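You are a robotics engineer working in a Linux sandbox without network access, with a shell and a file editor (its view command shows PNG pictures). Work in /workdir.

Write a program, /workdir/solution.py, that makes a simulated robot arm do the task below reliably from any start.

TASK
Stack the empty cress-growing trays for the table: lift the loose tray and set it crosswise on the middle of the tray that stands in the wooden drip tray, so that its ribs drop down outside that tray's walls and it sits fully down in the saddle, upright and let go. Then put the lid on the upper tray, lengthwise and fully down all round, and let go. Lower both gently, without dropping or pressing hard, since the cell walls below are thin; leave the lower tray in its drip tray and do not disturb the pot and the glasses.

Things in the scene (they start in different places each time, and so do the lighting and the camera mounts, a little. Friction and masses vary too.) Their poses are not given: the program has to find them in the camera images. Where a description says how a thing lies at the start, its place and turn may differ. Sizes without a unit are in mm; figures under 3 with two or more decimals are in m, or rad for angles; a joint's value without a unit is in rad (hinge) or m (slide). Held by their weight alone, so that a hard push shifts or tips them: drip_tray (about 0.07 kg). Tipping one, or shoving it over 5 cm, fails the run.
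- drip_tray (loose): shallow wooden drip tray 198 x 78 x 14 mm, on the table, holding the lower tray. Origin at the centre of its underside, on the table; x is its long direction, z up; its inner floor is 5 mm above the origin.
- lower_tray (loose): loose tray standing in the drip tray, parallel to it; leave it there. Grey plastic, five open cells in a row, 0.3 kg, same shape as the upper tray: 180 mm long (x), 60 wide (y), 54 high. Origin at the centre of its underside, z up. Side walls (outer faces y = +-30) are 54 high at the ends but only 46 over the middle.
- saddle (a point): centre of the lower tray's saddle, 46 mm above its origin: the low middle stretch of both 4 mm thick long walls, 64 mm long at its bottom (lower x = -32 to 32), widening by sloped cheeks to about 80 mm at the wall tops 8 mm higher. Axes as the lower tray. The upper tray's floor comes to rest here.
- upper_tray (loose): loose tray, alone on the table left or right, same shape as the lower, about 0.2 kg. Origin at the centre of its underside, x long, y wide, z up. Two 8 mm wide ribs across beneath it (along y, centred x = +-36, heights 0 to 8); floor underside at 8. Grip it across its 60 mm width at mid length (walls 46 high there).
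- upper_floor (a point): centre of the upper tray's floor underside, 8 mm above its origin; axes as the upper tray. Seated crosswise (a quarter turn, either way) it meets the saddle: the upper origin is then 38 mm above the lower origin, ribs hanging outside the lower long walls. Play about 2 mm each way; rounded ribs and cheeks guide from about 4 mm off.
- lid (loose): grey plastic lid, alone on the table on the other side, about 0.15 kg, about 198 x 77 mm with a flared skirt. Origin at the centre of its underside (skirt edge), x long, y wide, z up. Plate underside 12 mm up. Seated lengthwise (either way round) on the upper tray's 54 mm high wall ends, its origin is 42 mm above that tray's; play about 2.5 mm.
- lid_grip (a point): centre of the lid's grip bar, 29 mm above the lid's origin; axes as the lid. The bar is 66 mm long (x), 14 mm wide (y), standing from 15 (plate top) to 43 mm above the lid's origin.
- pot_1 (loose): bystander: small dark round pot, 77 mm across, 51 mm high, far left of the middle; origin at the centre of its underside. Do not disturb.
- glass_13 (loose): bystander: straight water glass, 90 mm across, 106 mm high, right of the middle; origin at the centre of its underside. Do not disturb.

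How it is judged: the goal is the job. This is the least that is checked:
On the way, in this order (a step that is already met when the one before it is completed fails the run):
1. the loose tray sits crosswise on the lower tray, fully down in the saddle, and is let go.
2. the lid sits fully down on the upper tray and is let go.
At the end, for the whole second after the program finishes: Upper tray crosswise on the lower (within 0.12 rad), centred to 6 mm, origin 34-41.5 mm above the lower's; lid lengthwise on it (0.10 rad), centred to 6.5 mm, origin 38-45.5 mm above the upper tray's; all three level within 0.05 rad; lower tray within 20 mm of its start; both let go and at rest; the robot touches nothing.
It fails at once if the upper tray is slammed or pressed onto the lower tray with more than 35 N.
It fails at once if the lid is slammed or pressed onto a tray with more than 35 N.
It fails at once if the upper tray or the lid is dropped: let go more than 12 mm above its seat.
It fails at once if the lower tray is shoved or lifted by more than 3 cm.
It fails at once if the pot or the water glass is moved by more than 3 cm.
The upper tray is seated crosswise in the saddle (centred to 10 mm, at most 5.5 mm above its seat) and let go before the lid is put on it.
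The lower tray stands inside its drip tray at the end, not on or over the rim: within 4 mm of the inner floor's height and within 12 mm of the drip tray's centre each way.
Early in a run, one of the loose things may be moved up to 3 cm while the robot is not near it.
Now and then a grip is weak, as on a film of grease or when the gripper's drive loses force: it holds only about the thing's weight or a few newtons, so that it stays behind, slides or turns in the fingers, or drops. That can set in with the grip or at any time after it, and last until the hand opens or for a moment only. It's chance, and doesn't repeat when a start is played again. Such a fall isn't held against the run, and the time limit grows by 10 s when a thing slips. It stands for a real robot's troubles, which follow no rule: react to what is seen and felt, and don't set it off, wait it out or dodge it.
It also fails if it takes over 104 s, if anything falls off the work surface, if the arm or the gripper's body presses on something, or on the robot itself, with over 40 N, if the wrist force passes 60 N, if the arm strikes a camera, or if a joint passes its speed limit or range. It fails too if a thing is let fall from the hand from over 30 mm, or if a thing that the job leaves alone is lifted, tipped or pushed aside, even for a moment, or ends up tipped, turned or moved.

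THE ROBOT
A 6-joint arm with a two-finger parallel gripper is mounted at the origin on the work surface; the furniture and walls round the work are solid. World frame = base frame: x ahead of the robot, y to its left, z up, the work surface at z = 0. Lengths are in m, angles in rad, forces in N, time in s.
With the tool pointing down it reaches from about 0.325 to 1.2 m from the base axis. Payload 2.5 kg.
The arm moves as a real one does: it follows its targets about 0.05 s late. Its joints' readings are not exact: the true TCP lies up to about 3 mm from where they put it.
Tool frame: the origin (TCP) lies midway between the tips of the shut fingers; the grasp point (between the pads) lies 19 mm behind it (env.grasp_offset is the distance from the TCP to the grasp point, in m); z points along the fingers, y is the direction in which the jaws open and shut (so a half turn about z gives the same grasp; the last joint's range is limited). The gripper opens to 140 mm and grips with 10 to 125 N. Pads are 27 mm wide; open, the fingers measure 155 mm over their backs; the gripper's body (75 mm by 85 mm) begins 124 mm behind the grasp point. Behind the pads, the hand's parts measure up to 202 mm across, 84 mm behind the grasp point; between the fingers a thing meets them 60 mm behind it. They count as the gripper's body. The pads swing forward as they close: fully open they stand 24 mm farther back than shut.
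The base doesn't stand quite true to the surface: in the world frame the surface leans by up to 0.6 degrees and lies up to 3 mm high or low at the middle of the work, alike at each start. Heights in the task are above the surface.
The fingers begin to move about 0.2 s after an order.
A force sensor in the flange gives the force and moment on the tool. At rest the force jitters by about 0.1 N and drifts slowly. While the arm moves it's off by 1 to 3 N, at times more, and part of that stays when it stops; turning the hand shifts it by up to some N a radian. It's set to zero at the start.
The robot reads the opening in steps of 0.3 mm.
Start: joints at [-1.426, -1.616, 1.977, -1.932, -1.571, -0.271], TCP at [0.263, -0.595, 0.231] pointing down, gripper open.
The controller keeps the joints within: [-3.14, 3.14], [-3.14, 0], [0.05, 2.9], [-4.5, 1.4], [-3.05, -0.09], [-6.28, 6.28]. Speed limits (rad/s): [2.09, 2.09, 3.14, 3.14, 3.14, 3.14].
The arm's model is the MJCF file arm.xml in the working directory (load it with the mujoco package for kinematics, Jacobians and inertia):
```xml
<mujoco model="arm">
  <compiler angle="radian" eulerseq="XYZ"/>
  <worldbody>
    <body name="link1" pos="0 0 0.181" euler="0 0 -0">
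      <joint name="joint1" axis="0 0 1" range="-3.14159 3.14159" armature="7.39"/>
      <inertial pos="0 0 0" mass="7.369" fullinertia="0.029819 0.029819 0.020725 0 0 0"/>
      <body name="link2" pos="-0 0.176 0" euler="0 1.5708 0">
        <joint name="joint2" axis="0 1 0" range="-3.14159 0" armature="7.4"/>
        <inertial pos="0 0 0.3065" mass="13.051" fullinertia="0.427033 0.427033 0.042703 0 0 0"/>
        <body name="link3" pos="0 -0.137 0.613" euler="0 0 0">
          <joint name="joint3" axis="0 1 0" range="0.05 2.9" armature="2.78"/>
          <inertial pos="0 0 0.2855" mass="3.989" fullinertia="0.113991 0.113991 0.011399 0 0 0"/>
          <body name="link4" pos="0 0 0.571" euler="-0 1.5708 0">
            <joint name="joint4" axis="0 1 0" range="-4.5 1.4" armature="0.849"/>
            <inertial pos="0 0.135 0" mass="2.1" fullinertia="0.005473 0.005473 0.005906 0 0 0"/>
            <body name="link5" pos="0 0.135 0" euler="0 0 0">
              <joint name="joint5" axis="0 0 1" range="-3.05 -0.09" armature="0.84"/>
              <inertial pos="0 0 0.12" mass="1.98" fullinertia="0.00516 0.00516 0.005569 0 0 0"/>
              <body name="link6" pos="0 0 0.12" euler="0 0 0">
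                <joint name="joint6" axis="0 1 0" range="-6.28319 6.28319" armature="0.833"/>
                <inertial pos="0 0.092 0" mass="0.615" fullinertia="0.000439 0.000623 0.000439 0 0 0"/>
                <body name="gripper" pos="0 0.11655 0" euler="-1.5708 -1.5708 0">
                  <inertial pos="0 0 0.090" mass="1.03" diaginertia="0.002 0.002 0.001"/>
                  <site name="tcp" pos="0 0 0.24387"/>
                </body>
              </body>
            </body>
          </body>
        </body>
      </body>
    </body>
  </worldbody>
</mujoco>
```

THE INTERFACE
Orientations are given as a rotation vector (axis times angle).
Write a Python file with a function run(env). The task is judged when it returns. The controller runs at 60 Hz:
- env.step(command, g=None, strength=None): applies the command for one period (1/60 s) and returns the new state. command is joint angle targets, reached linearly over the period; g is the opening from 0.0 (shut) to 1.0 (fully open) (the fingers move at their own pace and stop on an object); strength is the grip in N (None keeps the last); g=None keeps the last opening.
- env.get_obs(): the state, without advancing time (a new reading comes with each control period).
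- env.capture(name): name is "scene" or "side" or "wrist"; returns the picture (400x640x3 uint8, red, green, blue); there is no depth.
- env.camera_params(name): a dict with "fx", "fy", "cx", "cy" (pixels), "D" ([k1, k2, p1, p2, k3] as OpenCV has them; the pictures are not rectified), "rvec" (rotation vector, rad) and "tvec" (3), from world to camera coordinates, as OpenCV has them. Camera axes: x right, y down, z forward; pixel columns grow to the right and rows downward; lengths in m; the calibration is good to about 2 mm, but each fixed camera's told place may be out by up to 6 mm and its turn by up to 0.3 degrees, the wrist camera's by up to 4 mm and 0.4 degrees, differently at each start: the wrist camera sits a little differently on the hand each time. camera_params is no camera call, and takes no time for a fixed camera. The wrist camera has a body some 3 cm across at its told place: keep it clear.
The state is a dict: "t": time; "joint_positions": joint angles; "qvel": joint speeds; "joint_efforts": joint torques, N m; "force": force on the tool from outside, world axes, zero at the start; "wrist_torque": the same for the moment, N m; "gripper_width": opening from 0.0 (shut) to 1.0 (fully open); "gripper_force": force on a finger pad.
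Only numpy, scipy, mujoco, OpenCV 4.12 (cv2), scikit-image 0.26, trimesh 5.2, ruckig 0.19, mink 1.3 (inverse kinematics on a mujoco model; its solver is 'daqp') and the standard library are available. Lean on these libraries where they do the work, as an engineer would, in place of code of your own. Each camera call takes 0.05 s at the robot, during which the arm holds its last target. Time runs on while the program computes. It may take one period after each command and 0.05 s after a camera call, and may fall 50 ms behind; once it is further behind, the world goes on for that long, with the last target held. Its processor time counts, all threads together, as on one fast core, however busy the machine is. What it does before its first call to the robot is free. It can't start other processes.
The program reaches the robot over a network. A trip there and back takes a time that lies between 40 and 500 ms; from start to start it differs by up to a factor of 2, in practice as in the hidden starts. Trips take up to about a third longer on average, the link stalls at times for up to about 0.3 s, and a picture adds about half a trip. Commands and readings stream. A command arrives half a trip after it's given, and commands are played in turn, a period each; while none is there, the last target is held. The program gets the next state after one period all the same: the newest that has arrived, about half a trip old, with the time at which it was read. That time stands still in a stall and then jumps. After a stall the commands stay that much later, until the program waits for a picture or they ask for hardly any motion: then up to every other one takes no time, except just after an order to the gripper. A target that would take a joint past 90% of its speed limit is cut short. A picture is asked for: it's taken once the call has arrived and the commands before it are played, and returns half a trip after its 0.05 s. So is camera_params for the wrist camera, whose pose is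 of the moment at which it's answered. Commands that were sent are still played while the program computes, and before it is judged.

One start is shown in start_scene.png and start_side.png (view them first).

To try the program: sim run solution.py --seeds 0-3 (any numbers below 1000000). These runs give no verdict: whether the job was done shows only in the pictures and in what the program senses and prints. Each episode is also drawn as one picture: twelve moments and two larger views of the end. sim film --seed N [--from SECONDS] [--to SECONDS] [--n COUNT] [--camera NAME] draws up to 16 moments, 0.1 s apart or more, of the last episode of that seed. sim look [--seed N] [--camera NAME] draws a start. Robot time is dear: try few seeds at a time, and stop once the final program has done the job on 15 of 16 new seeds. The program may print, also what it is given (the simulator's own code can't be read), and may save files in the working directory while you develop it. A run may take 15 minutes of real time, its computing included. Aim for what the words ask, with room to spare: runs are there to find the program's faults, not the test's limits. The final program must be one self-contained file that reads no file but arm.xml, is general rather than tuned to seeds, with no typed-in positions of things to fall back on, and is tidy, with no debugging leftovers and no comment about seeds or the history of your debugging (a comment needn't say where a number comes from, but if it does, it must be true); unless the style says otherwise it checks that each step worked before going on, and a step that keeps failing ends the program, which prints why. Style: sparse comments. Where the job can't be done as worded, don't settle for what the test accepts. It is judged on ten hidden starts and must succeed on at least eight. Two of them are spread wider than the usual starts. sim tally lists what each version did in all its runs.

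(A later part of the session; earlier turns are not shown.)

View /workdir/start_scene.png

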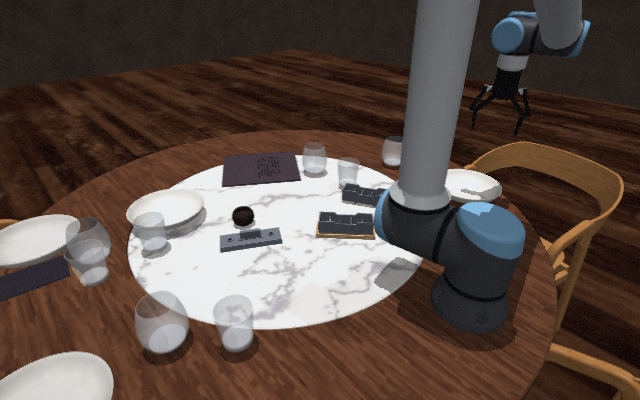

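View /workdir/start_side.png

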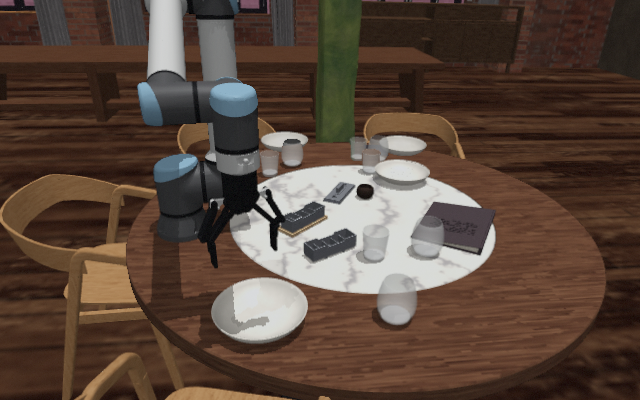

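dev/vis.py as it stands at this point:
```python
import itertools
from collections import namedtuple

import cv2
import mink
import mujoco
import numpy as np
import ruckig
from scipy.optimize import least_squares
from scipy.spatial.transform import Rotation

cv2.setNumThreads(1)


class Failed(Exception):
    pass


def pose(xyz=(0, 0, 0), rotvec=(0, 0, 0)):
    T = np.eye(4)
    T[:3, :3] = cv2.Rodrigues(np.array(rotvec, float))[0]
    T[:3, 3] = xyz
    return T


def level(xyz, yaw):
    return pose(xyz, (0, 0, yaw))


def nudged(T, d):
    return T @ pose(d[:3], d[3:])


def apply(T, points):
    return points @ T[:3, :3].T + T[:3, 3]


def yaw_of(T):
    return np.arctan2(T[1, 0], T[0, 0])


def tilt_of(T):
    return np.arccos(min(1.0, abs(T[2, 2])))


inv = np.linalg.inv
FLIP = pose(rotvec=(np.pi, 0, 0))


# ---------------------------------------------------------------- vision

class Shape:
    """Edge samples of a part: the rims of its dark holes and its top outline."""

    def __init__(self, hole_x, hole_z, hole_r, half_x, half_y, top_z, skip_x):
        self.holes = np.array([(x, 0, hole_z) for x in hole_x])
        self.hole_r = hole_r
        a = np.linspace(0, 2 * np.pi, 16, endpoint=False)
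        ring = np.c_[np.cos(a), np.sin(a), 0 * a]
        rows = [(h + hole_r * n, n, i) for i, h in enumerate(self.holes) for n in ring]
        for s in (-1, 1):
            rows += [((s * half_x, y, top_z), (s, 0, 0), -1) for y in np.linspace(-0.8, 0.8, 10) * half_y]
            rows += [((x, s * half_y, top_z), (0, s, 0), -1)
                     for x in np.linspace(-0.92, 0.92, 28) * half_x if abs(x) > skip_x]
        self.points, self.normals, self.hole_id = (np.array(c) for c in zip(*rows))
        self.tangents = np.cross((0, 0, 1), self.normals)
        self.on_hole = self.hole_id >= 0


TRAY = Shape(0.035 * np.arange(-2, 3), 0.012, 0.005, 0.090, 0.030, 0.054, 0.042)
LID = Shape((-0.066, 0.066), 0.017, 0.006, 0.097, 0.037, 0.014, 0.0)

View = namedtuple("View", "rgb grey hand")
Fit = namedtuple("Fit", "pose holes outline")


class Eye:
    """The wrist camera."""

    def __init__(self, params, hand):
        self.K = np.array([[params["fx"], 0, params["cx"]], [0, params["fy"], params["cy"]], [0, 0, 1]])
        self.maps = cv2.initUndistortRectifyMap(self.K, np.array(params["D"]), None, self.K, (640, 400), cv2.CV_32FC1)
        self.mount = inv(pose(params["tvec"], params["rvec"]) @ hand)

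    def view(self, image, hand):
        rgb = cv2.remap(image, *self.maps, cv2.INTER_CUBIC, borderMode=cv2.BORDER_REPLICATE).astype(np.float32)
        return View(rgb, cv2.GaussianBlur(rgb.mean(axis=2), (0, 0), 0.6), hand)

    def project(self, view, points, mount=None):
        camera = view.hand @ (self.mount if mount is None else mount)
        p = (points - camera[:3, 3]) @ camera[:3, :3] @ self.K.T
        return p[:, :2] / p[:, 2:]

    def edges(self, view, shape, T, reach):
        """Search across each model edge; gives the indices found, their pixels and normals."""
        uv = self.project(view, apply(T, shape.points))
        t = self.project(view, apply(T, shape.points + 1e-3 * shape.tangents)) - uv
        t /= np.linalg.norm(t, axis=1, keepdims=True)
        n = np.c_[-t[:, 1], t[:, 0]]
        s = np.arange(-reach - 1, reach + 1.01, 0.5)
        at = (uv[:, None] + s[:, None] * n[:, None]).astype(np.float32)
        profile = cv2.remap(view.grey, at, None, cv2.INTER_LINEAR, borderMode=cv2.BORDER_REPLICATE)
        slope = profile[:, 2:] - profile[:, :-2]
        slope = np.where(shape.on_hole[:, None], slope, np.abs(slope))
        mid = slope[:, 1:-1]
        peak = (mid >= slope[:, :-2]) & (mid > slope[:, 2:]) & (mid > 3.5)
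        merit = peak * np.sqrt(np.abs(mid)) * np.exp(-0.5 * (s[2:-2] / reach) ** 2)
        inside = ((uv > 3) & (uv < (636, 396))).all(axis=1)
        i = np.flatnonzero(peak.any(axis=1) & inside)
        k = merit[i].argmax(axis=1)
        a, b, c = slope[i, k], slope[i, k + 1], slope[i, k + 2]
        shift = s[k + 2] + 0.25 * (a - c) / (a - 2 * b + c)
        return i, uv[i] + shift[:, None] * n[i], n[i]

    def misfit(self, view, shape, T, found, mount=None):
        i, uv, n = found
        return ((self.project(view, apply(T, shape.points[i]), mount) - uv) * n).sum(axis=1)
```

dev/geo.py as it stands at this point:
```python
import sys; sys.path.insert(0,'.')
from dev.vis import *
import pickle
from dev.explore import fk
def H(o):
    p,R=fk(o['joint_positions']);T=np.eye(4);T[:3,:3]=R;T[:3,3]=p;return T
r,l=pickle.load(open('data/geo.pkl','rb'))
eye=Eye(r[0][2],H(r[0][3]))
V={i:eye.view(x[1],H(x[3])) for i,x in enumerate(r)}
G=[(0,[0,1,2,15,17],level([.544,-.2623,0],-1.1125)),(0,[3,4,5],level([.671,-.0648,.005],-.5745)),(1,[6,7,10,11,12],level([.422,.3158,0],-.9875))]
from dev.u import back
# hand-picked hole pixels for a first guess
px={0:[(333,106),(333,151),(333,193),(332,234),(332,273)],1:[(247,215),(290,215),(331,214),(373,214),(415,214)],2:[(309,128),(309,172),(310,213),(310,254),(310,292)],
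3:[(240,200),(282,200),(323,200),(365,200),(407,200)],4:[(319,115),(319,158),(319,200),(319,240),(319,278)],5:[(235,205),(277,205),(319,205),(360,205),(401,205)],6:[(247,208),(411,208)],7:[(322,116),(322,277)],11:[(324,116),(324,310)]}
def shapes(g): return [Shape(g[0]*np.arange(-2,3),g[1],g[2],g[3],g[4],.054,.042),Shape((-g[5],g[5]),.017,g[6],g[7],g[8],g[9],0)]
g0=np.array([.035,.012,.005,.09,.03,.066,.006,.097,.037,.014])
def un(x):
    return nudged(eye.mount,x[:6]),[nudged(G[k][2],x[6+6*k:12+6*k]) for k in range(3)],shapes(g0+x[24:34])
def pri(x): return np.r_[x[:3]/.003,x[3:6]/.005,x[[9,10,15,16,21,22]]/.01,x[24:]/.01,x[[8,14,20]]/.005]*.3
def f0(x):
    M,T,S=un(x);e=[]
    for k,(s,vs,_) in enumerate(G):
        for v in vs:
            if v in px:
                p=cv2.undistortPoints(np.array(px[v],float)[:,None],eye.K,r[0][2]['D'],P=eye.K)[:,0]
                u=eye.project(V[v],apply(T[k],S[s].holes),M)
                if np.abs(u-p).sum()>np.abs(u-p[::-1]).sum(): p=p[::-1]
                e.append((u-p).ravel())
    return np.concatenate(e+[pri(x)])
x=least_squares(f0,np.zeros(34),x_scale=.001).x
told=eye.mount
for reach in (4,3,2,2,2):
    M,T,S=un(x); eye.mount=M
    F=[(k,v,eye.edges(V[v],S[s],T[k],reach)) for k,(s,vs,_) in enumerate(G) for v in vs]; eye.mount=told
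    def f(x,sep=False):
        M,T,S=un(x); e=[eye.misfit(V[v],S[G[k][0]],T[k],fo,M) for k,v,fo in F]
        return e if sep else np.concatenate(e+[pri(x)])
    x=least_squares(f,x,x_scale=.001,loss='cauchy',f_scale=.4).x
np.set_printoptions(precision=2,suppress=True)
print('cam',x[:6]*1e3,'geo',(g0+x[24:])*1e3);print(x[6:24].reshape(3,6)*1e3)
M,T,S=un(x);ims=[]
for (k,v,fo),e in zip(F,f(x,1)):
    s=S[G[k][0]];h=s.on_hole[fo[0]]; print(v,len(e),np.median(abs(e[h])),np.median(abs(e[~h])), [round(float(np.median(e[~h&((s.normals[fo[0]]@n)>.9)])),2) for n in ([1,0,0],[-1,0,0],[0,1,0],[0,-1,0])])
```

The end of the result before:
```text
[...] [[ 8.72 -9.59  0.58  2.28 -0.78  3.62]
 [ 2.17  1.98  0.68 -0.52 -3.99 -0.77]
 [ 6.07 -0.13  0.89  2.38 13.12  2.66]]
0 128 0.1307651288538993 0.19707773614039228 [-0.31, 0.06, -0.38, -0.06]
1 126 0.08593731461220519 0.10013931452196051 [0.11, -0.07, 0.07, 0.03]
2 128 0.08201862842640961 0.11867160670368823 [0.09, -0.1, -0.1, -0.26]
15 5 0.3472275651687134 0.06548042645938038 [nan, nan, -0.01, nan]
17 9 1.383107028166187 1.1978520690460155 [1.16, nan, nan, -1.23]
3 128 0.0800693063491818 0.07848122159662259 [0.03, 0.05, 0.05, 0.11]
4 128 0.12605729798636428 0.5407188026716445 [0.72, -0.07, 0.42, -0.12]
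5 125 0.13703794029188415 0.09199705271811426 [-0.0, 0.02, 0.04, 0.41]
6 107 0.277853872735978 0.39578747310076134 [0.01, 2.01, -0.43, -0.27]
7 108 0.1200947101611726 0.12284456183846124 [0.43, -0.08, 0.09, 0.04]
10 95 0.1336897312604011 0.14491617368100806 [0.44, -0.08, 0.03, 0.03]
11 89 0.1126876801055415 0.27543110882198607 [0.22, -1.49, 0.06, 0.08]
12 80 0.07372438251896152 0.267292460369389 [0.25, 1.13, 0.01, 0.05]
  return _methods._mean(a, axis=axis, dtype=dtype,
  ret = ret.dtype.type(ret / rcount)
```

```bash
cd /workdir; python - <<'E'
s=open('dev/vis.py').read()
a=s.index('class Shape'); b=s.index('View = ')
s=s[:a]+'''class Shape:
    """Edge samples of a part: the rims of its dark holes, and its outline at the top and at the skirt."""

    def __init__(self, hole_x, hole_z, hole_r, top, skirt, skip_x):
        self.holes = np.array([(x, 0, hole_z) for x in hole_x])
        self.hole_r = hole_r
        a = np.linspace(0, 2 * np.pi, 16, endpoint=False)
        ring = np.c_[np.cos(a), np.sin(a), 0 * a]
        rows = [(h + hole_r * n, h + hole_r * n, n, i) for i, h in enumerate(self.holes) for n in ring]
        for s in (-1, 1):
            side = [((s, v, 1), (s, 0, 0)) for v in np.linspace(-0.8, 0.8, 10)]
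            side += [((u, s, 1), (0, s, 0)) for u in np.linspace(-0.9, 0.9, 28) if abs(u) * top[0] > skip_x]
            rows += [(np.multiply(p, top), np.multiply(p, skirt), n, -1) for p, n in side]
        self.points, self.skirt, self.normals, self.hole_id = (np.array(c) for c in zip(*rows))
        self.tangents = np.cross((0, 0, 1), self.normals)
        self.on_hole = self.hole_id >= 0


'''+s[b:]
s=s.replace('''        s = np.arange(-reach''','''        low = self.project(view, apply(T, shape.skirt))
        outer = (((low - uv) * n).sum(axis=1) > 0)[:, None]
        uv, points = np.where(outer, low, uv), np.where(outer, shape.skirt, shape.points)
        s = np.arange(-reach''').replace("return i, uv[i] + shift[:, None] * n[i], n[i]","return i, outer[i], uv[i] + shift[:, None] * n[i], n[i]").replace("i, uv, n = found","i, outer, uv, n = found").replace("apply(T, shape.points[i]), mount","apply(T, np.where(outer,shape.skirt[i],shape.points[i])), mount")
open('dev/vis.py','w').write(s)
s=open('dev/geo.py').read()
s=s.replace('[0,1,2,15,17]','[0,1,2]')
s=s.replace("g[2],g[3],g[4],.054,.042)","g[2],(g[3],g[4],.054),(g[3],g[4],.054),.042)").replace(".017,g[6],g[7],g[8],g[9],0)","g[9],g[6],(g[7],g[8],.015),(g[10],g[11],.001),0)").replace(".097,.037,.014])",".096,.036,.017,.099,.0385])").replace('24:34','24:').replace('zeros(34)','zeros(36)')
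s=s.replace("x[24:]/.01","x[24:]/.01,x[27]/.0001")
s+='''
for v,k in [(6,2),(12,2),(1,0)]:
    im=cv2.resize(V[v].rgb[...,::-1].clip(0,255).astype('uint8'),None,fx=4,fy=4,interpolation=cv2.INTER_CUBIC)
    for P,c in [(S[G[k][0]].points,(0,0,255)),(S[G[k][0]].skirt,(0,255,0))]:
        for p in eye.project(V[v],apply(T[k],P),M): cv2.circle(im,tuple(((p+.5)*4-.5).round().astype(int)),2,c,-1)
    ims.append(im)
cv2.imwrite('pics/a.png',np.hstack([np.vstack([ims[0][500:1200,780:1880],ims[2][500:1200,780:1880]]),ims[1][180:1580,980:1680]]))
'''
open('dev/geo.py','w').write(s)
E
python dev/geo.py
```

View /workdir/pics/a.png

```text
cam [-2.23 -1.91  1.12  3.32  5.07  1.08] geo [35.57 12.78  5.   90.12 29.97 66.08  5.98 95.02 34.94 19.04 99.16 38.81]
[[ 8.69 -9.54  1.57  2.65 -0.66  3.41]
 [ 2.16  1.98  1.71  0.29 -4.46 -0.91]
 [ 6.29 -0.23  0.72 -0.45 -6.49  3.01]]
0 128 0.129403070739439 0.19001764219970635 [-0.22, 0.05, -0.31, -0.11]
1 127 0.08632503928927562 0.11030058422694852 [0.09, -0.08, 0.11, 0.02]
2 128 0.09150476685344791 0.12240264695629083 [0.12, -0.1, -0.12, -0.17]
3 128 0.0848347041050033 0.0985135127304666 [-0.03, 0.07, 0.06, 0.17]
4 128 0.14217592186447103 0.5216461719605135 [0.71, -0.1, 0.41, -0.03]
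5 119 0.1350242830474614 0.05629328370579328 [-0.03, -0.02, -0.01, 0.56]
6 108 0.10802057535974566 0.08097052224076298 [-0.03, 0.04, 0.05, -0.02]
7 108 0.16020937224002535 0.11675388314720764 [0.06, -0.02, -0.04, -0.08]
10 92 0.16488956805626337 0.093301580221954 [0.04, -0.02, -0.04, 0.03]
11 90 0.11920043450634524 0.11427164138951762 [-0.14, -0.0, 0.03, -0.0]
12 87 0.1496159702079341 0.17395192893629075 [0.07, 0.06, 0.01, 0.03]
```

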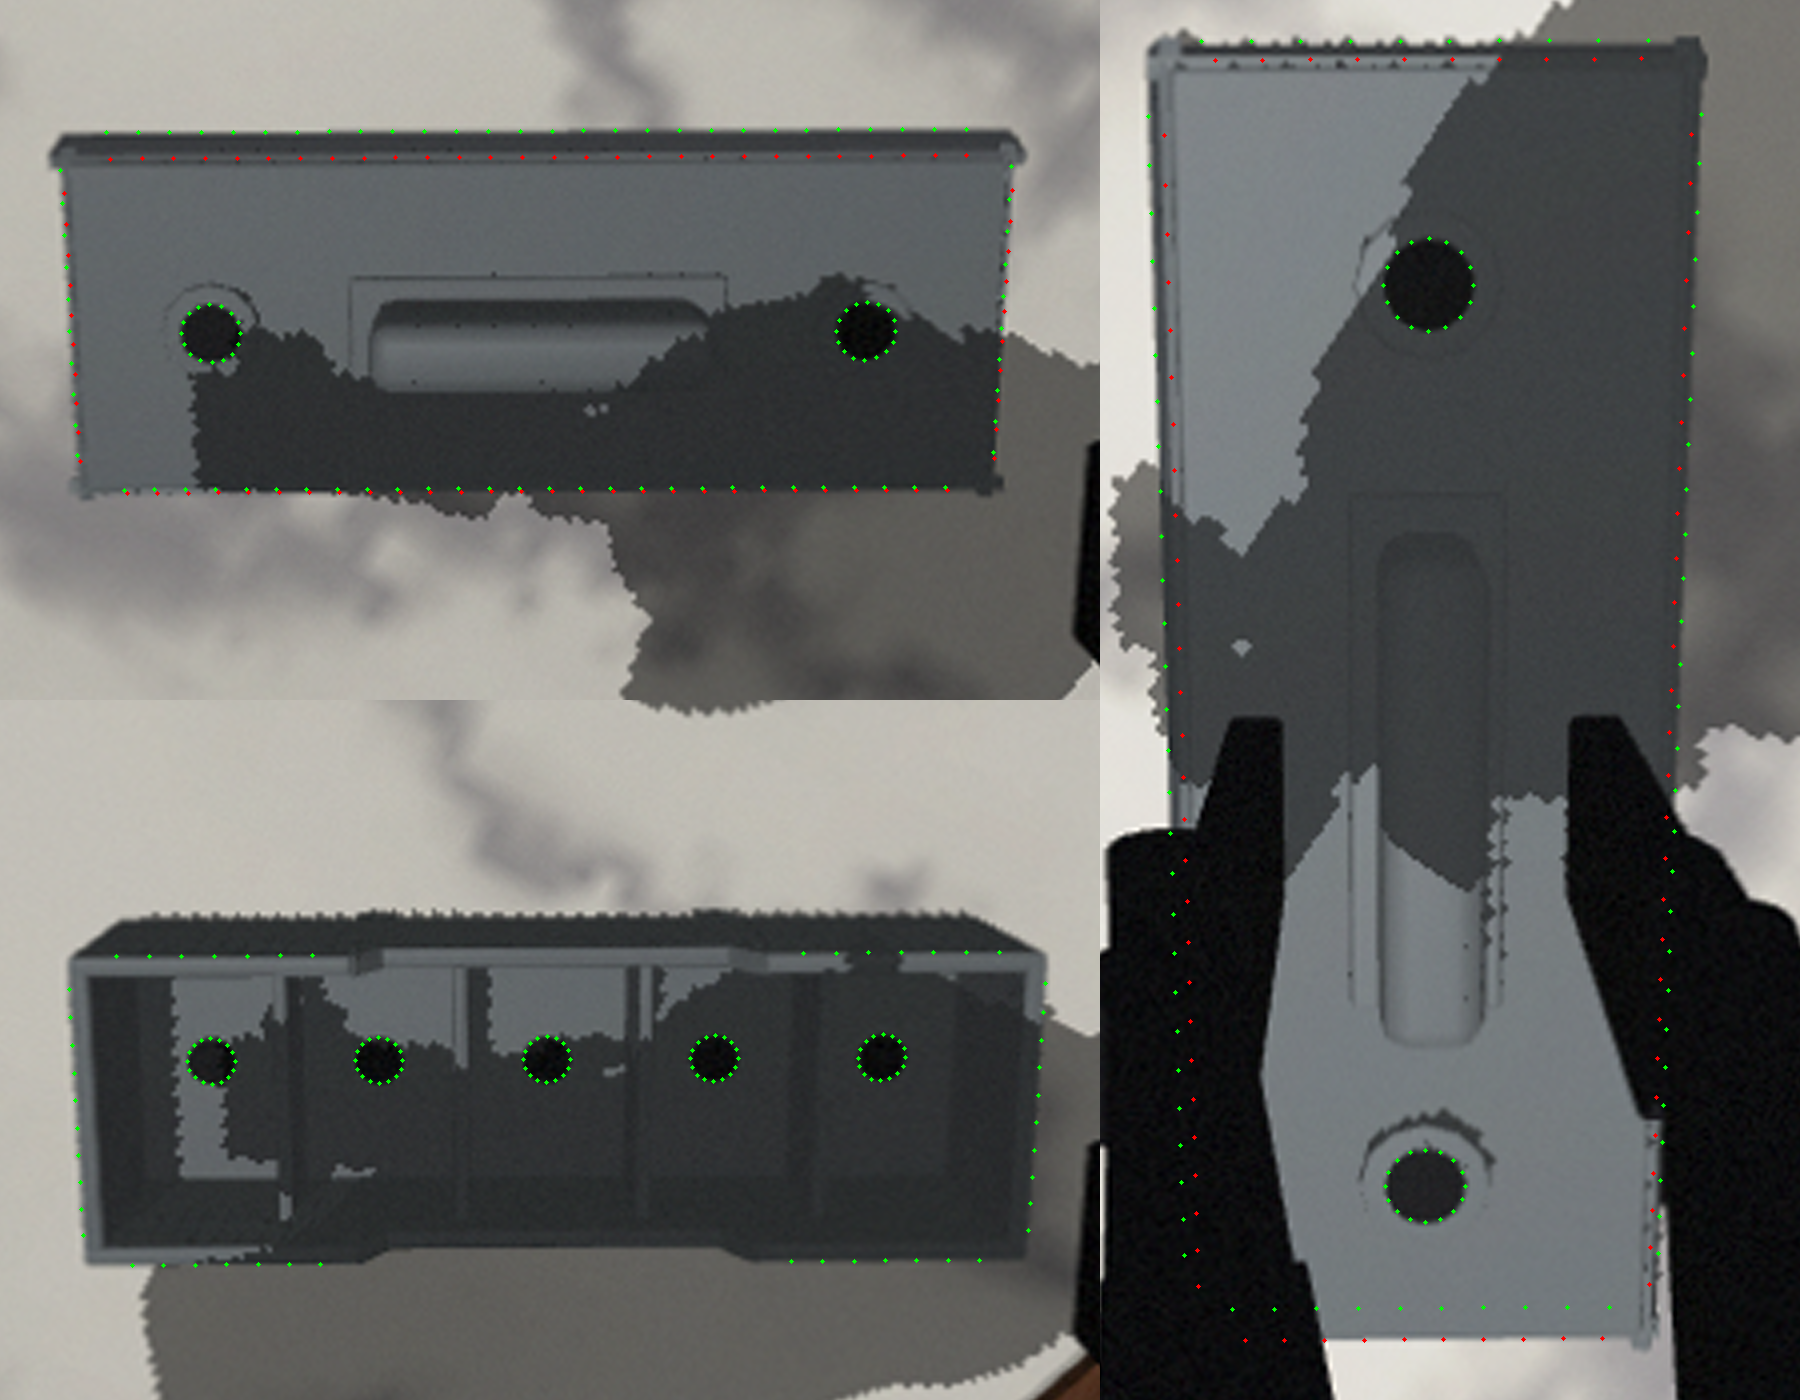

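```bash
cd /workdir; cat > solution.py <<'E'
"""Stack the loose cress tray crosswise on the lower one, then put the lid on it.

Parts are found with the wrist camera: their dark holes give a first guess, and an edge
model gives the pose. A held part is measured in the hand and lowered under force guard.
"""
import itertools
from collections import deque, namedtuple

import cv2
import mink
import mujoco
import numpy as np
import ruckig
from numpy.linalg import inv, norm
from scipy.optimize import least_squares

cv2.setNumThreads(1)

DT = 1 / 60
FULL_OPENING = 0.140
GRIP_FORCE = 15.0
TOUCH_FORCE = 3.5
CLEAR_Z = 0.125  # above the glasses and the stack
LEAD = 0.0008  # the most that a guarded descent commands beyond the last reading
ATTEMPTS = 4
SURVEY = [(0.55, -0.27, 0.35), (0.55, 0.0, 0.35), (0.55, 0.27, 0.35),
          (0.40, 0.35, 0.30), (0.68, 0.15, 0.30), (0.42, 0.0, 0.30), (0.68, -0.30, 0.30), (0.40, -0.35, 0.30)]


class Failed(Exception):
    """The job cannot go on."""


class Retry(Exception):
    """This attempt went wrong, but another may work."""


# ---------------------------------------------------------------- poses (4 x 4 matrices)

def pose(xyz=(0, 0, 0), rotvec=(0, 0, 0)):
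    T = np.eye(4)
    T[:3, :3] = cv2.Rodrigues(np.array(rotvec, float))[0]
    T[:3, 3] = np.ravel(xyz)
    return T


def level(xyz, yaw):
    return pose(xyz, (0, 0, yaw))


def pointing_down(xyz, yaw):
    return level(xyz, yaw) @ pose(rotvec=(np.pi, 0, 0))


def nudged(T, d):
    return T @ pose(d[:3], d[3:])


def raised(T, dz):
    return pose((0, 0, dz)) @ T


def apply(T, points):
    return points @ T[:3, :3].T + T[:3, 3]


def rotvec_of(T):
    return mink.SO3.from_matrix(T[:3, :3]).log()


def yaw_of(T):
    return np.arctan2(T[1, 0], T[0, 0])


def tilt_of(T):
    return np.arccos(min(1.0, abs(T[2, 2])))


def facing(T, yaw):
    """Of a symmetric part's two poses, half a turn apart, the one nearer to this yaw."""
    return T if np.cos(yaw_of(T) - yaw) >= 0 else T @ level((0, 0, 0), np.pi)


# ---------------------------------------------------------------- parts

class Shape:
    """Edge samples of a part: the rims of its dark holes, and its outline at the top and at the skirt."""

    def __init__(self, hole_x, hole_z, hole_r, top, skirt, skip_x):
        self.holes = np.array([(x, 0, hole_z) for x in hole_x])
        self.hole_r = hole_r
        a = np.linspace(0, 2 * np.pi, 16, endpoint=False)
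        ring = np.c_[np.cos(a), np.sin(a), 0 * a]
        rows = [(h + hole_r * n, h + hole_r * n, n, True) for h in self.holes for n in ring]
        for s in (-1, 1):
            side = [((s, v, 1), (s, 0, 0)) for v in np.linspace(-0.8, 0.8, 10)]
            side += [((u, s, 1), (0, s, 0)) for u in np.linspace(-0.9, 0.9, 28) if abs(u) * top[0] > skip_x]
            rows += [(np.multiply(p, top), np.multiply(p, skirt), n, False) for p, n in side]
        self.top, self.skirt, normals, self.on_hole = (np.array(c) for c in zip(*rows))
        self.tangents = np.cross((0, 0, 1), normals)


TRAY_RIM = (0.090, 0.030, 0.054)
TRAY = Shape(0.0355 * np.arange(-2, 3), 0.0127, 0.005, TRAY_RIM, TRAY_RIM, 0.042)
LID = Shape((-0.066, 0.066), 0.019, 0.006, (0.095, 0.035, 0.015), (0.099, 0.0387, 0.001), 0.0)

# tcp_z: height of the TCP in the part when gripping; seat: its pose on the support;
# hover: height above the seat for the last look; peek: place of the hand (tool x, y) for seeing the support.
Part = namedtuple("Part", "name shape support width opening tcp_z seat hover peek")
UPPER_PART = Part("upper tray", TRAY, "lower tray", 0.060, 0.073, 0.022,
                  level((0, 0, 0.038), np.pi / 2), 0.017, (-0.02, 0.10))
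LID_PART = Part("lid", LID, "upper tray", 0.014, 0.034, 0.022,
                level((0, 0, 0.042), 0), 0.020, (-0.05, 0.10))


def seat_error(part, T, support):
    """Offset sideways, height, turn and tilt of a part from its seat."""
    E = facing(inv(support @ part.seat) @ T, 0)
    return np.array([norm(E[:2, 3]), E[2, 3], abs(yaw_of(E)), tilt_of(E)])


def is_seated(part, T, support):
    return (np.abs(seat_error(part, T, support)) < (0.005, 0.003, 0.07, 0.04)).all()


# ---------------------------------------------------------------- vision

View = namedtuple("View", "rgb grey hand")
Fit = namedtuple("Fit", "pose holes outline")


def soften(residuals, scale):
    return residuals / np.sqrt(np.sqrt(1 + (residuals / scale) ** 2) ** 1.7)


def merit(fit):
    return fit.holes + 3 * fit.outline


class Eye:
    """The wrist camera."""

    def __init__(self, params, hand):
        self.K = np.array([[params["fx"], 0, params["cx"]], [0, params["fy"], params["cy"]], [0, 0, 1]])
        self.maps = cv2.initUndistortRectifyMap(self.K, np.array(params["D"]), None, self.K, (640, 400), cv2.CV_32FC1)
        self.mount = inv(pose(params["tvec"], params["rvec"]) @ hand)

    def view(self, image, hand):
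        rgb = cv2.remap(image, *self.maps, cv2.INTER_CUBIC, borderMode=cv2.BORDER_REPLICATE).astype(np.float32)
        return View(rgb, cv2.GaussianBlur(cv2.cvtColor(rgb, cv2.COLOR_RGB2GRAY), (0, 0), 0.6), hand)

    def project(self, view, points, mount=None):
        camera = view.hand @ (self.mount if mount is None else mount)
        p = (points - camera[:3, 3]) @ camera[:3, :3] @ self.K.T
        return p[:, :2] / p[:, 2:]

    def edges(self, view, shape, T, reach):
        """Search across the model's edges: model points, pixels and normals found, and which are on holes."""
        uv = self.project(view, apply(T, shape.top))
        t = self.project(view, apply(T, shape.top + 1e-3 * shape.tangents)) - uv
        n = np.c_[-t[:, 1], t[:, 0]] / norm(t, axis=1, keepdims=True)
        skirt_uv = self.project(view, apply(T, shape.skirt))
        skirt_shows = ((skirt_uv - uv) * n).sum(axis=1, keepdims=True) > 0
        uv, points = np.where(skirt_shows, skirt_uv, uv), np.where(skirt_shows, shape.skirt, shape.top)
        s = np.arange(-reach - 1, reach + 1.01, 0.5)
        at = (uv[:, None] + s[:, None] * n[:, None]).astype(np.float32)
        profile = cv2.remap(view.grey, at, None, cv2.INTER_LINEAR, borderMode=cv2.BORDER_REPLICATE)
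        slope = profile[:, 2:] - profile[:, :-2]
        slope = np.where(shape.on_hole[:, None], slope, np.abs(slope))
        mid = slope[:, 1:-1]
        peak = (mid >= slope[:, :-2]) & (mid > slope[:, 2:]) & (mid > 3.5)
        i = np.flatnonzero(peak.any(axis=1) & ((uv > 3) & (uv < (636, 396))).all(axis=1))
        k = (peak * np.sqrt(np.abs(mid)) * np.exp(-0.5 * (s[2:-2] / reach) ** 2))[i].argmax(axis=1)
        a, b, c = slope[i, k], slope[i, k + 1], slope[i, k + 2]
        shift = s[k + 2] + 0.25 * (a - c) / (a - 2 * b + c)
        return points[i], uv[i] + shift[:, None] * n[i], n[i], shape.on_hole[i]

    def misfit(self, view, T, found, mount=None):
        points, uv, n, _ = found
        return ((self.project(view, apply(T, points), mount) - uv) * n).sum(axis=1)

    def grade(self, view, shape, T, tolerance=0.8):
        """How many holes, and what share of the outline, the picture confirms."""
        found = self.edges(view, shape, T, 2)
        good, on_hole = np.abs(self.misfit(view, T, found)) < tolerance, found[3]
        return Fit(T, (good & on_hole).sum() / 16, (good & ~on_hole).sum() / (~shape.on_hole).sum())

    def track(self, view, shape, T, reaches=(4, 2.5, 1.5)):
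        for reach in reaches:
            found = self.edges(view, shape, T, reach)
            if len(found[0]) < 15:
                break

            def residuals(d):
                U = nudged(T, d)
                return np.r_[soften(self.misfit(view, U, found), reach / 3), U[2, :2] / 0.02, d[:3] / 0.02]

            T = nudged(T, least_squares(residuals, np.zeros(6), method="lm", ftol=1e-3, max_nfev=60).x)
        return self.grade(view, shape, T)

    def hole_rays(self, view, shape, z):
        """Rays, per metre of drop, to the dark round spots that would be holes of a part at height z."""
        camera = view.hand @ self.mount
        r = shape.hole_r * self.K[0, 0] / (camera[2, 3] - z - shape.holes[0, 2])
        m = int(1.6 * r + 2)
        d = np.hypot(*np.mgrid[-m:m + 1, -m:m + 1])
        ring, core = np.abs(d - 1.45 * r - 0.7) < 0.5, d <= 0.4 * r
        contrast = cv2.erode(view.grey, ring.astype(np.uint8)) - cv2.dilate(view.grey, core.astype(np.uint8))
        _, labels, _, centres = cv2.connectedComponentsWithStats((contrast > 4).astype(np.uint8))
        strength = np.bincount(labels.ravel(), contrast.ravel())[1:]
        centres = centres[1:][np.argsort(-strength)[:24]]
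        rays = np.c_[centres, np.ones(len(centres))] @ inv(self.K).T @ camera[:3, :3].T
        return camera[:3, 3], rays / -rays[:, 2:]

    def detect(self, view, shape, z_low, z_high):
        """All upright parts of this shape between the two heights, best first."""
        origin, rays = self.hole_rays(view, shape, (z_low + z_high) / 2)
        guesses = []
        for a, b in itertools.combinations(rays, 2):
            for h, k in itertools.combinations(shape.holes, 2):
                drop = (k[0] - h[0]) / norm(b - a)
                if not z_low < origin[2] - drop - h[2] < z_high:
                    continue
                T = level(origin + drop * a, np.arctan2(b[1] - a[1], b[0] - a[0])) @ pose(-h)
                spots = apply(inv(T), origin + drop * rays)
                inline = spots[(np.abs(spots[:, :2]) < (0.07, 0.004)).all(axis=1)]
                strays = np.abs(inline[:, :1] - shape.holes[:, 0]).min(axis=1) > 0.01
                if strays.sum() < 2:
                    guesses.append(self.grade(view, shape, T, 1.5))
        fits = [self.track(view, shape, g.pose) for g in distinct(guesses, 0.015)[:6]]
        return distinct([f for f in fits if credible(f)], 0.09)

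    def locate(self, view, shape, guess, within, z_low=-0.012, z_high=0.012):
        """The pose of a part that is expected near the guess, or None."""
        fit = self.track(view, shape, guess)
        if not (credible(fit) and fit.holes > 0.7 * len(shape.holes)):
            others = self.detect(view, shape, guess[2, 3] + z_low, guess[2, 3] + z_high)
            fit = max([fit] + [f for f in others if norm((f.pose - guess)[:2, 3]) < within
                               and (within > 0.1 or abs(f.pose[:3, 0] @ guess[:3, 0]) > 0.8)], key=merit)
        return facing(fit.pose, yaw_of(guess)) if credible(fit) else None

    def calibrate(self, views, shape, poses):
        """Correct the mount so that views of one resting part, at different turns of the hand, agree."""
        found = [self.edges(v, shape, T, 1.5) for v, T in zip(views, poses)]

        def residuals(x, scale):
            mount, T = nudged(self.mount, x[:6]), nudged(poses[-1], x[6:])
            errors = [soften(self.misfit(v, T, f, mount), scale) for v, f in zip(views, found)]
            return np.concatenate(errors + [x[:3] / 0.003, x[3:6] / 0.004, T[2, :2] / 0.01])

        x = np.zeros(12)
        for scale in (20, 0.5):
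            x = least_squares(residuals, x, method="lm", ftol=1e-5, args=(scale,)).x
        if norm(x[:3]) > 0.009 or np.median(np.abs(residuals(x, 20))) > 0.5:
            return None
        self.mount = nudged(self.mount, x[:6])
        return nudged(poses[-1], x[6:])

    def drip_tray_colour(self, view, T):
        """How much more orange it is where a drip tray's rim would be than just beyond."""
        def orange(y, z):
            points = np.array([(x, s * y, z) for s in (-1, 1) for x in np.linspace(-0.08, 0.08, 20)])
            uv = self.project(view, apply(T, points)).astype(np.float32)[None]
            rgb = cv2.remap(view.rgb, uv, None, cv2.INTER_LINEAR)[0]
            return ((rgb[:, 1] - rgb[:, 2]) / (rgb.sum(axis=1) + 30)).reshape(2, -1).mean(axis=1)
        return (orange(0.037, 0.008) - orange(0.055, 0.0)).max()


def credible(fit):
    return fit.holes >= 1.2 and fit.outline >= 0.4


def distinct(fits, spacing):
    """The best fits, without those that lie along a better one."""
    kept = []
    for f in sorted(fits, key=merit, reverse=True):
        if all(norm((f.pose - k.pose)[:2, 3]) > spacing or abs(f.pose[:3, 0] @ k.pose[:3, 0]) < 0.9 for k in kept):
            kept.append(f)
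    return kept


# ---------------------------------------------------------------- motion

class Arm:
    def __init__(self, env):
        model = mujoco.MjModel.from_xml_path("arm.xml")
        self.solver, self.reader = mink.Configuration(model), mink.Configuration(model)
        self.task = mink.FrameTask("tcp", "site", position_cost=1.0, orientation_cost=1.0)
        self.env = env
        self.obs = env.get_obs()
        self.q = np.array(self.obs["joint_positions"])
        self.solver.update(self.q)
        self.target = self.measured()
        self.forces = deque([self.obs["force"]], maxlen=8)
        self.held_width = None

    def measured(self):
        self.reader.update(np.array(self.obs["joint_positions"]))
        return self.reader.get_transform_frame_to_world("tcp", "site").as_matrix()

    def width(self):
        return self.obs["gripper_width"] * FULL_OPENING

    def force(self, samples=8):
        return np.mean(list(self.forces)[-samples:], axis=0)

    def step(self, T=None, **gripper):
        if T is not None:
            self.task.set_target(mink.SE3.from_matrix(T))
            for _ in range(2):
                self.solver.integrate_inplace(mink.solve_ik(self.solver, [self.task], DT, "daqp", 1e-8), DT)
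            self.q, self.target = self.solver.q, T
        self.obs = self.env.step(self.q, **gripper)
        self.forces.append(self.obs["force"])

    def check_hold(self):
        if self.held_width is not None and self.width() < self.held_width - 0.006:
            raise Retry("it slipped out of the fingers")

    def wait(self, seconds):
        for _ in range(round(seconds / DT)):
            self.step()

    def move(self, goal, speed=0.45, accel=1.2, force_limit=None):
        """A straight move. Losing the held part, or meeting a force, brakes it and raises Retry."""
        start, bias = self.target, self.force()
        shift, turn = (goal - start)[:3, 3], rotvec_of(inv(start) @ goal)
        distance, angle = max(norm(shift), 1e-4), max(norm(turn), 1e-3)
        otg, state, out = ruckig.Ruckig(1, DT), ruckig.InputParameter(1), ruckig.OutputParameter(1)
        state.current_position, state.target_position = [0.0], [1.0]
        state.max_velocity = [min(speed / distance, 1.5 / angle)]
        state.max_acceleration = [min(accel / distance, 4.0 / angle)]
        state.max_jerk = [8 * state.max_acceleration[0]]
        trouble, moving = None, True
        while moving:
            moving = otg.update(state, out) == ruckig.Result.Working
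            out.pass_to_input(state)
            s = out.new_position[0]
            self.step(pose(s * shift) @ start @ pose(rotvec=s * turn))
            try:
                self.check_hold()
                if force_limit and norm(self.force(2) - bias) > force_limit:
                    raise Retry("the hand met something")
            except Retry as why:
                trouble = trouble or why
                state.control_interface = ruckig.ControlInterface.Velocity
        if trouble:
            raise trouble

    def rise(self, z, **limits):
        if self.target[2, 3] < z:
            self.move(raised(self.target, z - self.target[2, 3]), **limits)

    def settle(self):
        """Wait until the readings have caught up with the commands."""
        for _ in range(90):
            self.step()
            if np.abs(self.obs["joint_positions"] - self.q).max() < 3e-4:
                break
        self.wait(0.15)

    def lower_until_touch(self, depth):
        """Go down, never more than LEAD ahead of the readings, so that a late one cannot mean a hard push."""
        self.settle()
        start, bias, z0 = self.target, self.force(), self.measured()[2, 3]
        sent, deadline = 0.0, self.obs["t"] + 15
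        while self.obs["t"] < deadline:
            self.check_hold()
            reached = z0 - self.measured()[2, 3]
            if self.force(2)[2] - bias[2] > TOUCH_FORCE:
                self.move(raised(start, -reached))
                return True
            if reached > depth - 1e-4:
                break
            sent = max(sent, min(depth, reached + LEAD, sent + 0.005 * DT))
            self.step(raised(start, -sent))
        return False

    def order_opening(self, opening):
        self.held_width = None
        self.step(g=opening / FULL_OPENING)

    def open_to(self, opening):
        self.order_opening(opening)
        for _ in range(150):
            if abs(self.width() - opening) < 0.0015:
                return
            self.step()
        raise Retry("the fingers did not reach their opening")

    def grip(self, width):
        self.step(g=0.0, strength=GRIP_FORCE)
        widths = deque(maxlen=12)
        for _ in range(120):
            self.step()
            widths.append(self.width())
            if len(widths) == widths.maxlen and widths[0] < width + 0.004 and np.ptp(widths) < 0.0005:
                break
        if abs(self.width() - width) > 0.004:
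            raise Retry(f"the fingers closed to {1000 * self.width():.0f} mm")
        self.held_width = width


# ---------------------------------------------------------------- the job

class Job:
    def __init__(self, env):
        self.env = env
        self.arm = Arm(env)
        self.eye = Eye(env.camera_params("wrist"), self.arm.target)
        self.calibrated = False
        self.poses = {}

    def say(self, text):
        print(f"{self.arm.obs['t']:5.1f} s  {text}")

    def look(self):
        self.arm.wait(0.25)
        view = self.eye.view(self.env.capture("wrist"), self.arm.target)
        self.arm.step()
        self.arm.check_hold()
        return view

    def handy(self, T):
        return facing(T, np.clip(yaw_of(self.arm.target), -1.3, 1.3))

    def survey(self):
        trays, lids, colour = [], [], {}
        for i, spot in enumerate(SURVEY):
            self.arm.move(pointing_down(spot, 0))
            view = self.look()
            lids += self.eye.detect(view, LID, -0.025, 0.025)
            for fit in self.eye.detect(view, TRAY, -0.025, 0.03):
                trays.append(fit)
                colour[id(fit)] = self.eye.drip_tray_colour(view, fit.pose)
            pair = sorted(distinct(trays, 0.09)[:2], key=lambda f: colour[id(f)])
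            if i >= 2 and lids and len(pair) == 2:
                self.poses = {"upper tray": pair[0].pose, "lower tray": pair[1].pose,
                              "lid": max(lids, key=merit).pose}
                return
        raise Failed("could not find both trays and the lid")

    def search(self, part, near):
        """Find a part that has fallen or moved, looking first around the given place."""
        lower = self.poses["lower tray"]
        for spot in [(*near, 0.22)] + SURVEY:
            self.arm.move(pointing_down(spot, yaw_of(self.arm.target)))
            view = self.look()
            for z_low, z_high in ((-0.02, 0.04), (0.03, 0.12)):
                for fit in self.eye.detect(view, part.shape, z_low, z_high):
                    offset = facing(inv(lower) @ fit.pose, 0)
                    if part.shape is LID or norm(offset[:2, 3]) > 0.05 or offset[2, 3] > 0.025:
                        self.poses[part.name] = fit.pose
                        return
        raise Failed(f"the {part.name} is not to be seen upright anywhere")

    def look_at(self, part, turn=0.0, extra=0.0):
        """Measure a resting part from above, clear of everything."""
        T = self.poses[part.name]
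        z = max(CLEAR_Z, T[2, 3] + 0.09) + extra
        self.arm.move(pointing_down((*T[:2, 3], z), yaw_of(T) + turn))
        view = self.look()
        T = self.eye.locate(view, part.shape, T, 0.06, -0.02, 0.02)
        if T is None:
            raise Retry("it is not where it was")
        self.poses[part.name] = T
        return view, T

    def pick(self, part):
        """Grip the part and lift it clear; gives its pose in the hand."""
        arm = self.arm
        T = self.poses[part.name] = self.handy(self.poses[part.name])
        if self.calibrated:
            _, T = self.look_at(part)
        else:
            turn = np.copysign(np.pi / 2, yaw_of(arm.target) - yaw_of(T))
            views, poses = zip(self.look_at(part, turn, 0.07), self.look_at(part))
            T = self.eye.calibrate(views, part.shape, poses)
            if T is None:
                raise Retry("two views of it disagree")
            self.calibrated = True
        if tilt_of(T) > 0.5:
            raise Failed(f"the {part.name} lies too far tilted to be gripped")
        if tilt_of(T) < 0.04:
            T = level(T[:3, 3], yaw_of(T))
        grasp = T @ pointing_down((0, 0, part.tcp_z), 0)
        arm.order_opening(part.opening)
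        arm.move(grasp @ pose((0, 0, grasp[2, 3] - arm.target[2, 3])))
        arm.open_to(part.opening)
        arm.move(grasp @ pose((0, 0, -0.03)), speed=0.15, accel=0.6, force_limit=12)
        arm.move(grasp, speed=0.04, accel=0.3, force_limit=10)
        arm.grip(part.width)
        nominal = inv(grasp) @ T
        arm.move(raised(grasp, 0.010), speed=0.04, accel=0.3)
        in_hand = self.in_hand(part, self.look(), nominal)
        if in_hand is None or in_hand[2, 3] - nominal[2, 3] > 0.003 or tilt_of(inv(nominal) @ in_hand) > 0.05:
            arm.move(grasp, speed=0.02, force_limit=10)
            raise Retry("it slid in the fingers")
        arm.rise(CLEAR_Z + part.tcp_z, speed=0.2, accel=0.7)
        return in_hand

    def in_hand(self, part, view, last):
        T = self.eye.locate(view, part.shape, view.hand @ last, 0.02, -0.025, 0.012)
        return None if T is None else inv(view.hand) @ T

    def place(self, part, in_hand):
        """Carry the held part to its support, seat it and let go."""
        arm, eye = self.arm, self.eye
        picked_at = self.poses[part.name]
        yaw = yaw_of(self.handy(self.poses[part.support] @ part.seat))
        carry_z = arm.target[2, 3]

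        def hand_at_seat():
            return facing(self.poses[part.support] @ part.seat, yaw) @ inv(in_hand)

        def remeasure(view):
            found = self.in_hand(part, view, in_hand)
            if found is None or tilt_of(found) > 0.25:
                self.put_back(part, picked_at, carry_z)
                raise Retry("it turned in the fingers")
            return found

        above = pointing_down((*self.poses[part.support][:2, 3], carry_z), yaw)
        side = np.sign((inv(above) @ arm.target)[1, 3]) or 1
        arm.move(above @ pose((part.peek[0], side * part.peek[1], 0)), speed=0.25, accel=0.6)
        view = self.look()
        support = eye.locate(view, TRAY, self.poses[part.support], 0.05)
        if support is not None:
            self.poses[part.support] = support
        elif part is UPPER_PART:
            self.put_back(part, picked_at, carry_z)
            self.survey()
            raise Retry("the lower tray is not where it was")
        in_hand = remeasure(view)

        for _ in range(3):
            goal = hand_at_seat()
            if arm.target[2, 3] > goal[2, 3] + part.hover + 0.005:
                arm.move(raised(goal, arm.target[2, 3] - goal[2, 3]), speed=0.25, accel=0.6)
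            arm.move(raised(goal, part.hover), speed=0.08, accel=0.3, force_limit=10)
            view = self.look()
            in_hand = remeasure(view)
            if part is UPPER_PART:
                self.refresh_lower(view)
            arm.move(raised(hand_at_seat(), part.hover), speed=0.03, accel=0.3)
            touched = arm.lower_until_touch(part.hover + 0.004)
            view = self.look()
            in_hand = remeasure(view)
            T, support = view.hand @ in_hand, self.poses[part.support]
            self.say(f"{part.name} {'touched down' if touched else 'lowered'}: {describe(part, T, support)}")
            if is_seated(part, T, support):
                arm.open_to(part.opening)
                self.poses[part.name] = T
                return
            arm.move(raised(arm.target, part.hover), speed=0.03, accel=0.3)
        self.put_back(part, picked_at, carry_z)
        raise Retry("it would not go into its seat")

    def refresh_lower(self, view):
        """Update the lower tray's pose from its end cells, which show on both sides of the upper tray."""
        last = self.poses["lower tray"]
        fit = self.eye.track(view, TRAY, last)
        if credible(fit) and norm((fit.pose - last)[:3, 3]) < 0.006 and tilt_of(fit.pose) < 0.04:
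            self.poses["lower tray"] = fit.pose

    def put_back(self, part, T, carry_z):
        """Set the held part down where it was taken from."""
        arm = self.arm
        grasp = T @ pointing_down((0, 0, part.tcp_z), 0)
        arm.rise(carry_z + 0.03, speed=0.15, accel=0.6)
        arm.move(raised(grasp, arm.target[2, 3] - grasp[2, 3]), speed=0.25, accel=0.6)
        arm.move(raised(grasp, 0.025), speed=0.06, accel=0.3, force_limit=10)
        arm.lower_until_touch(0.025)
        self.withdraw(part)

    def withdraw(self, part):
        """Let go, rise clear, and open wide so that the fingers are out of the camera's way."""
        arm = self.arm
        if arm.width() < part.opening:
            arm.open_to(part.opening)
        arm.rise(max(CLEAR_Z, self.poses[part.name][2, 3] + 0.09), speed=0.2, accel=0.7)
        arm.open_to(FULL_OPENING)

    def stack(self, part):
        for _ in range(ATTEMPTS):
            try:
                self.place(part, self.pick(part))
                self.withdraw(part)
                view, _ = self.look_at(part)
                if part is UPPER_PART:
                    self.refresh_lower(view)
            except Retry as why:
                self.say(f"{part.name}: {why}")
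                near = self.arm.measured()[:2, 3]
                self.withdraw(part)
                self.search(part, near)
            T, support = self.poses[part.name], self.poses[part.support]
            if is_seated(part, T, support):
                self.say(f"{part.name} seated and let go: {describe(part, T, support)}")
                return
        raise Failed(f"the {part.name} is not seated after {ATTEMPTS} attempts")


def describe(part, T, support):
    side, height, turn, tilt = seat_error(part, T, support)
    return f"{1000 * side:.1f} mm aside, {1000 * height:+.1f} mm high, turn {turn:.3f}, tilt {tilt:.3f}"


def run(env):
    job = Job(env)
    try:
        job.survey()
        job.stack(UPPER_PART)
        job.stack(LID_PART)
        job.say("done")
    except (Failed, Retry) as why:
        job.say(f"stopped: {why}")
E
cat > dev/mk.sh <<'E'
cd /workdir; cp solution.py dev/rec.py; cat >> dev/rec.py <<'F'

import pickle, time
_run = run
def run(env):
    log=[]; caps=[]; notes=[]; box={}
    class W:
        def __getattr__(s,n): return getattr(env,n)
        def step(s,q,**k):
            o=env.step(q,**k); log.append((np.array(q),k,o)); return o
        def camera_params(s,n):
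            box['cam']=env.camera_params(n); box['hand']=box['arm'].target; return box['cam']
        def capture(s,n):
            im=env.capture(n); caps.append((im,box['arm'].target.copy(),log[-1][2]['t'],box['eye'].mount.copy())); return im
    ai,ei,tr=Arm.__init__,Eye.__init__,Eye.track
    def a2(s,e): box['arm']=s; ai(s,e)
    def e2(s,*a): box['eye']=s; ei(s,*a)
    def t2(s,v,sh,T,*a):
        f=tr(s,v,sh,T,*a); notes.append((len(caps)-1,sh is LID,tuple(f),s.mount.copy())); return f
    Arm.__init__,Eye.__init__,Eye.track=a2,e2,t2
    try: _run(W())
    finally:
        Arm.__init__,Eye.__init__,Eye.track=ai,ei,tr
        n='data/run_%d.pkl'%(time.time()*10%1e7); print(n)
        pickle.dump(dict(log=log,caps=caps,notes=notes,cam=box['cam'],hand=box['hand']),open(n,'wb'))
F
E
cat > dev/show.py <<'E'
import sys; sys.path.insert(0,'.')
from solution import *
import pickle
np.set_printoptions(precision=1,suppress=True,linewidth=150)
r=pickle.load(open(sys.argv[1],'rb')); eye=Eye(r['cam'],r['hand']); ims=[]
print('mount corr',(inv(eye.mount)@r['caps'][-1][3])[:3,3]*1e3,rotvec_of(inv(eye.mount)@r['caps'][-1][3])*1e3)
for i,(im,hand,t,m) in enumerate(r['caps']):
    v=eye.view(im,hand); b=v.rgb[...,::-1].clip(0,255).astype('uint8').copy(); eye.mount=m
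    for lid in (0,1):
      fs=[Fit(*f) for k,l,f,_ in r['notes'] if k==i and l==lid]
      for f in distinct(fs,.05):
        if credible(f) or f.holes>1: print(i,'%.1f'%t,'lid ' if lid else 'tray',f.pose[:3,3]*1e3,'yaw %.3f'%yaw_of(f.pose),'up',f.pose[:2,2]*1e3,'h %.1f o %.2f'%f[1:],'inhand',(inv(hand)@f.pose)[:3,3]*1e3)
        if credible(f):
          for p in eye.project(v,apply(f.pose,(LID if lid else TRAY).top))[::2]: cv2.circle(b,tuple(p.round().astype(int)),1,(0,255,0) if lid else (0,0,255),-1)
    ims.append(cv2.putText(b,'%d t=%.1f'%(i,t),(5,20),0,.7,(255,0,0),2))
ims+=[ims[0]*0]*(-len(ims)%4)
cv2.imwrite('pics/a.png',cv2.resize(np.vstack([np.hstack(ims[i:i+4]) for i in range(0,len(ims),4)]),None,fx=.75,fy=.75,interpolation=cv2.INTER_AREA))
E
python - <<'E'
from solution import *
import pickle,glob,time
from dev.explore import fk
np.set_printoptions(precision=1,suppress=True)
def H(o):
    p,R=fk(o['joint_positions']);T=np.eye(4);T[:3,:3]=R;T[:3,3]=p;return T
r=pickle.load(open(glob.glob('data/ex*')[0],'rb'))[2:6]+pickle.load(open('data/geo.pkl','rb'))[0][:9]
eye=Eye(r[0][2],H(r[0][3]))
for i,x in enumerate(r):
    v=eye.view(x[1],H(x[3]))
    for s in (TRAY,LID):
        t=time.time();F=eye.detect(v,s,-.025,.03);t=time.time()-t
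        for f in F: print(i,s is LID,f.pose[:3,3]*1e3,f.pose[:2,2]*1e3,'%.1f %.2f'%f[1:],'%.3f'%eye.drip_tray_colour(v,f.pose),'%.3f s'%t)
E
```

```text
1 False [ 545.6 -260.6    3.4] [ 2.1 -2.1] 5.0 0.67 -0.000 0.200 s
2 False [ 544.3 -261.5    0.6] [-2.6 -0.8] 4.8 0.90 0.001 0.192 s
2 False [670.4 -64.5   7.2] [8.7 5.4] 4.0 0.42 0.069 0.192 s
2 True [424.4 311.    6.4] [-5.7  1.1] 2.0 1.00 -0.008 0.104 s
3 False [669.6 -65.4   4.8] [-1.  -2.8] 3.6 0.54 0.050 0.164 s
3 True [423.2 311.2   5.9] [0.3 3.8] 2.0 0.91 -0.004 0.077 s
4 False [ 537.7 -272.1    3.7] [-2.4 -6.3] 4.9 0.98 -0.002 0.132 s
5 False [ 537.1 -275.9    3.6] [-0.6 -0.6] 4.9 0.94 -0.002 0.160 s
6 False [ 540.8 -276.6    3.7] [-0.3  6.8] 4.9 1.00 0.000 0.162 s
7 False [672.8 -66.8   8.8] [3.2 1.1] 5.0 1.00 0.078 0.137 s
7 False [ 762.4 -124.7    9.9] [-14.5  11.4] 2.0 0.50 0.034 0.137 s
8 False [671.4 -63.4   9.2] [-3.9 16.5] 4.9 0.81 0.076 0.154 s
9 False [675.  -61.8   9. ] [-8.7 -0.9] 4.8 0.71 0.071 0.166 s
10 False [418.8 306.5 -18.5] [-2.7  6.2] 1.3 0.42 -0.013 0.159 s
10 True [423.3 308.7   2.6] [-0.4  2.4] 2.0 0.96 -0.012 0.082 s
11 True [423.5 312.3   3.2] [-3.5  4. ] 1.9 1.00 -0.008 0.072 s
12 True [423.5 312.2   3.2] [-3.4  2.5] 1.9 0.99 -0.008 0.087 s
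```

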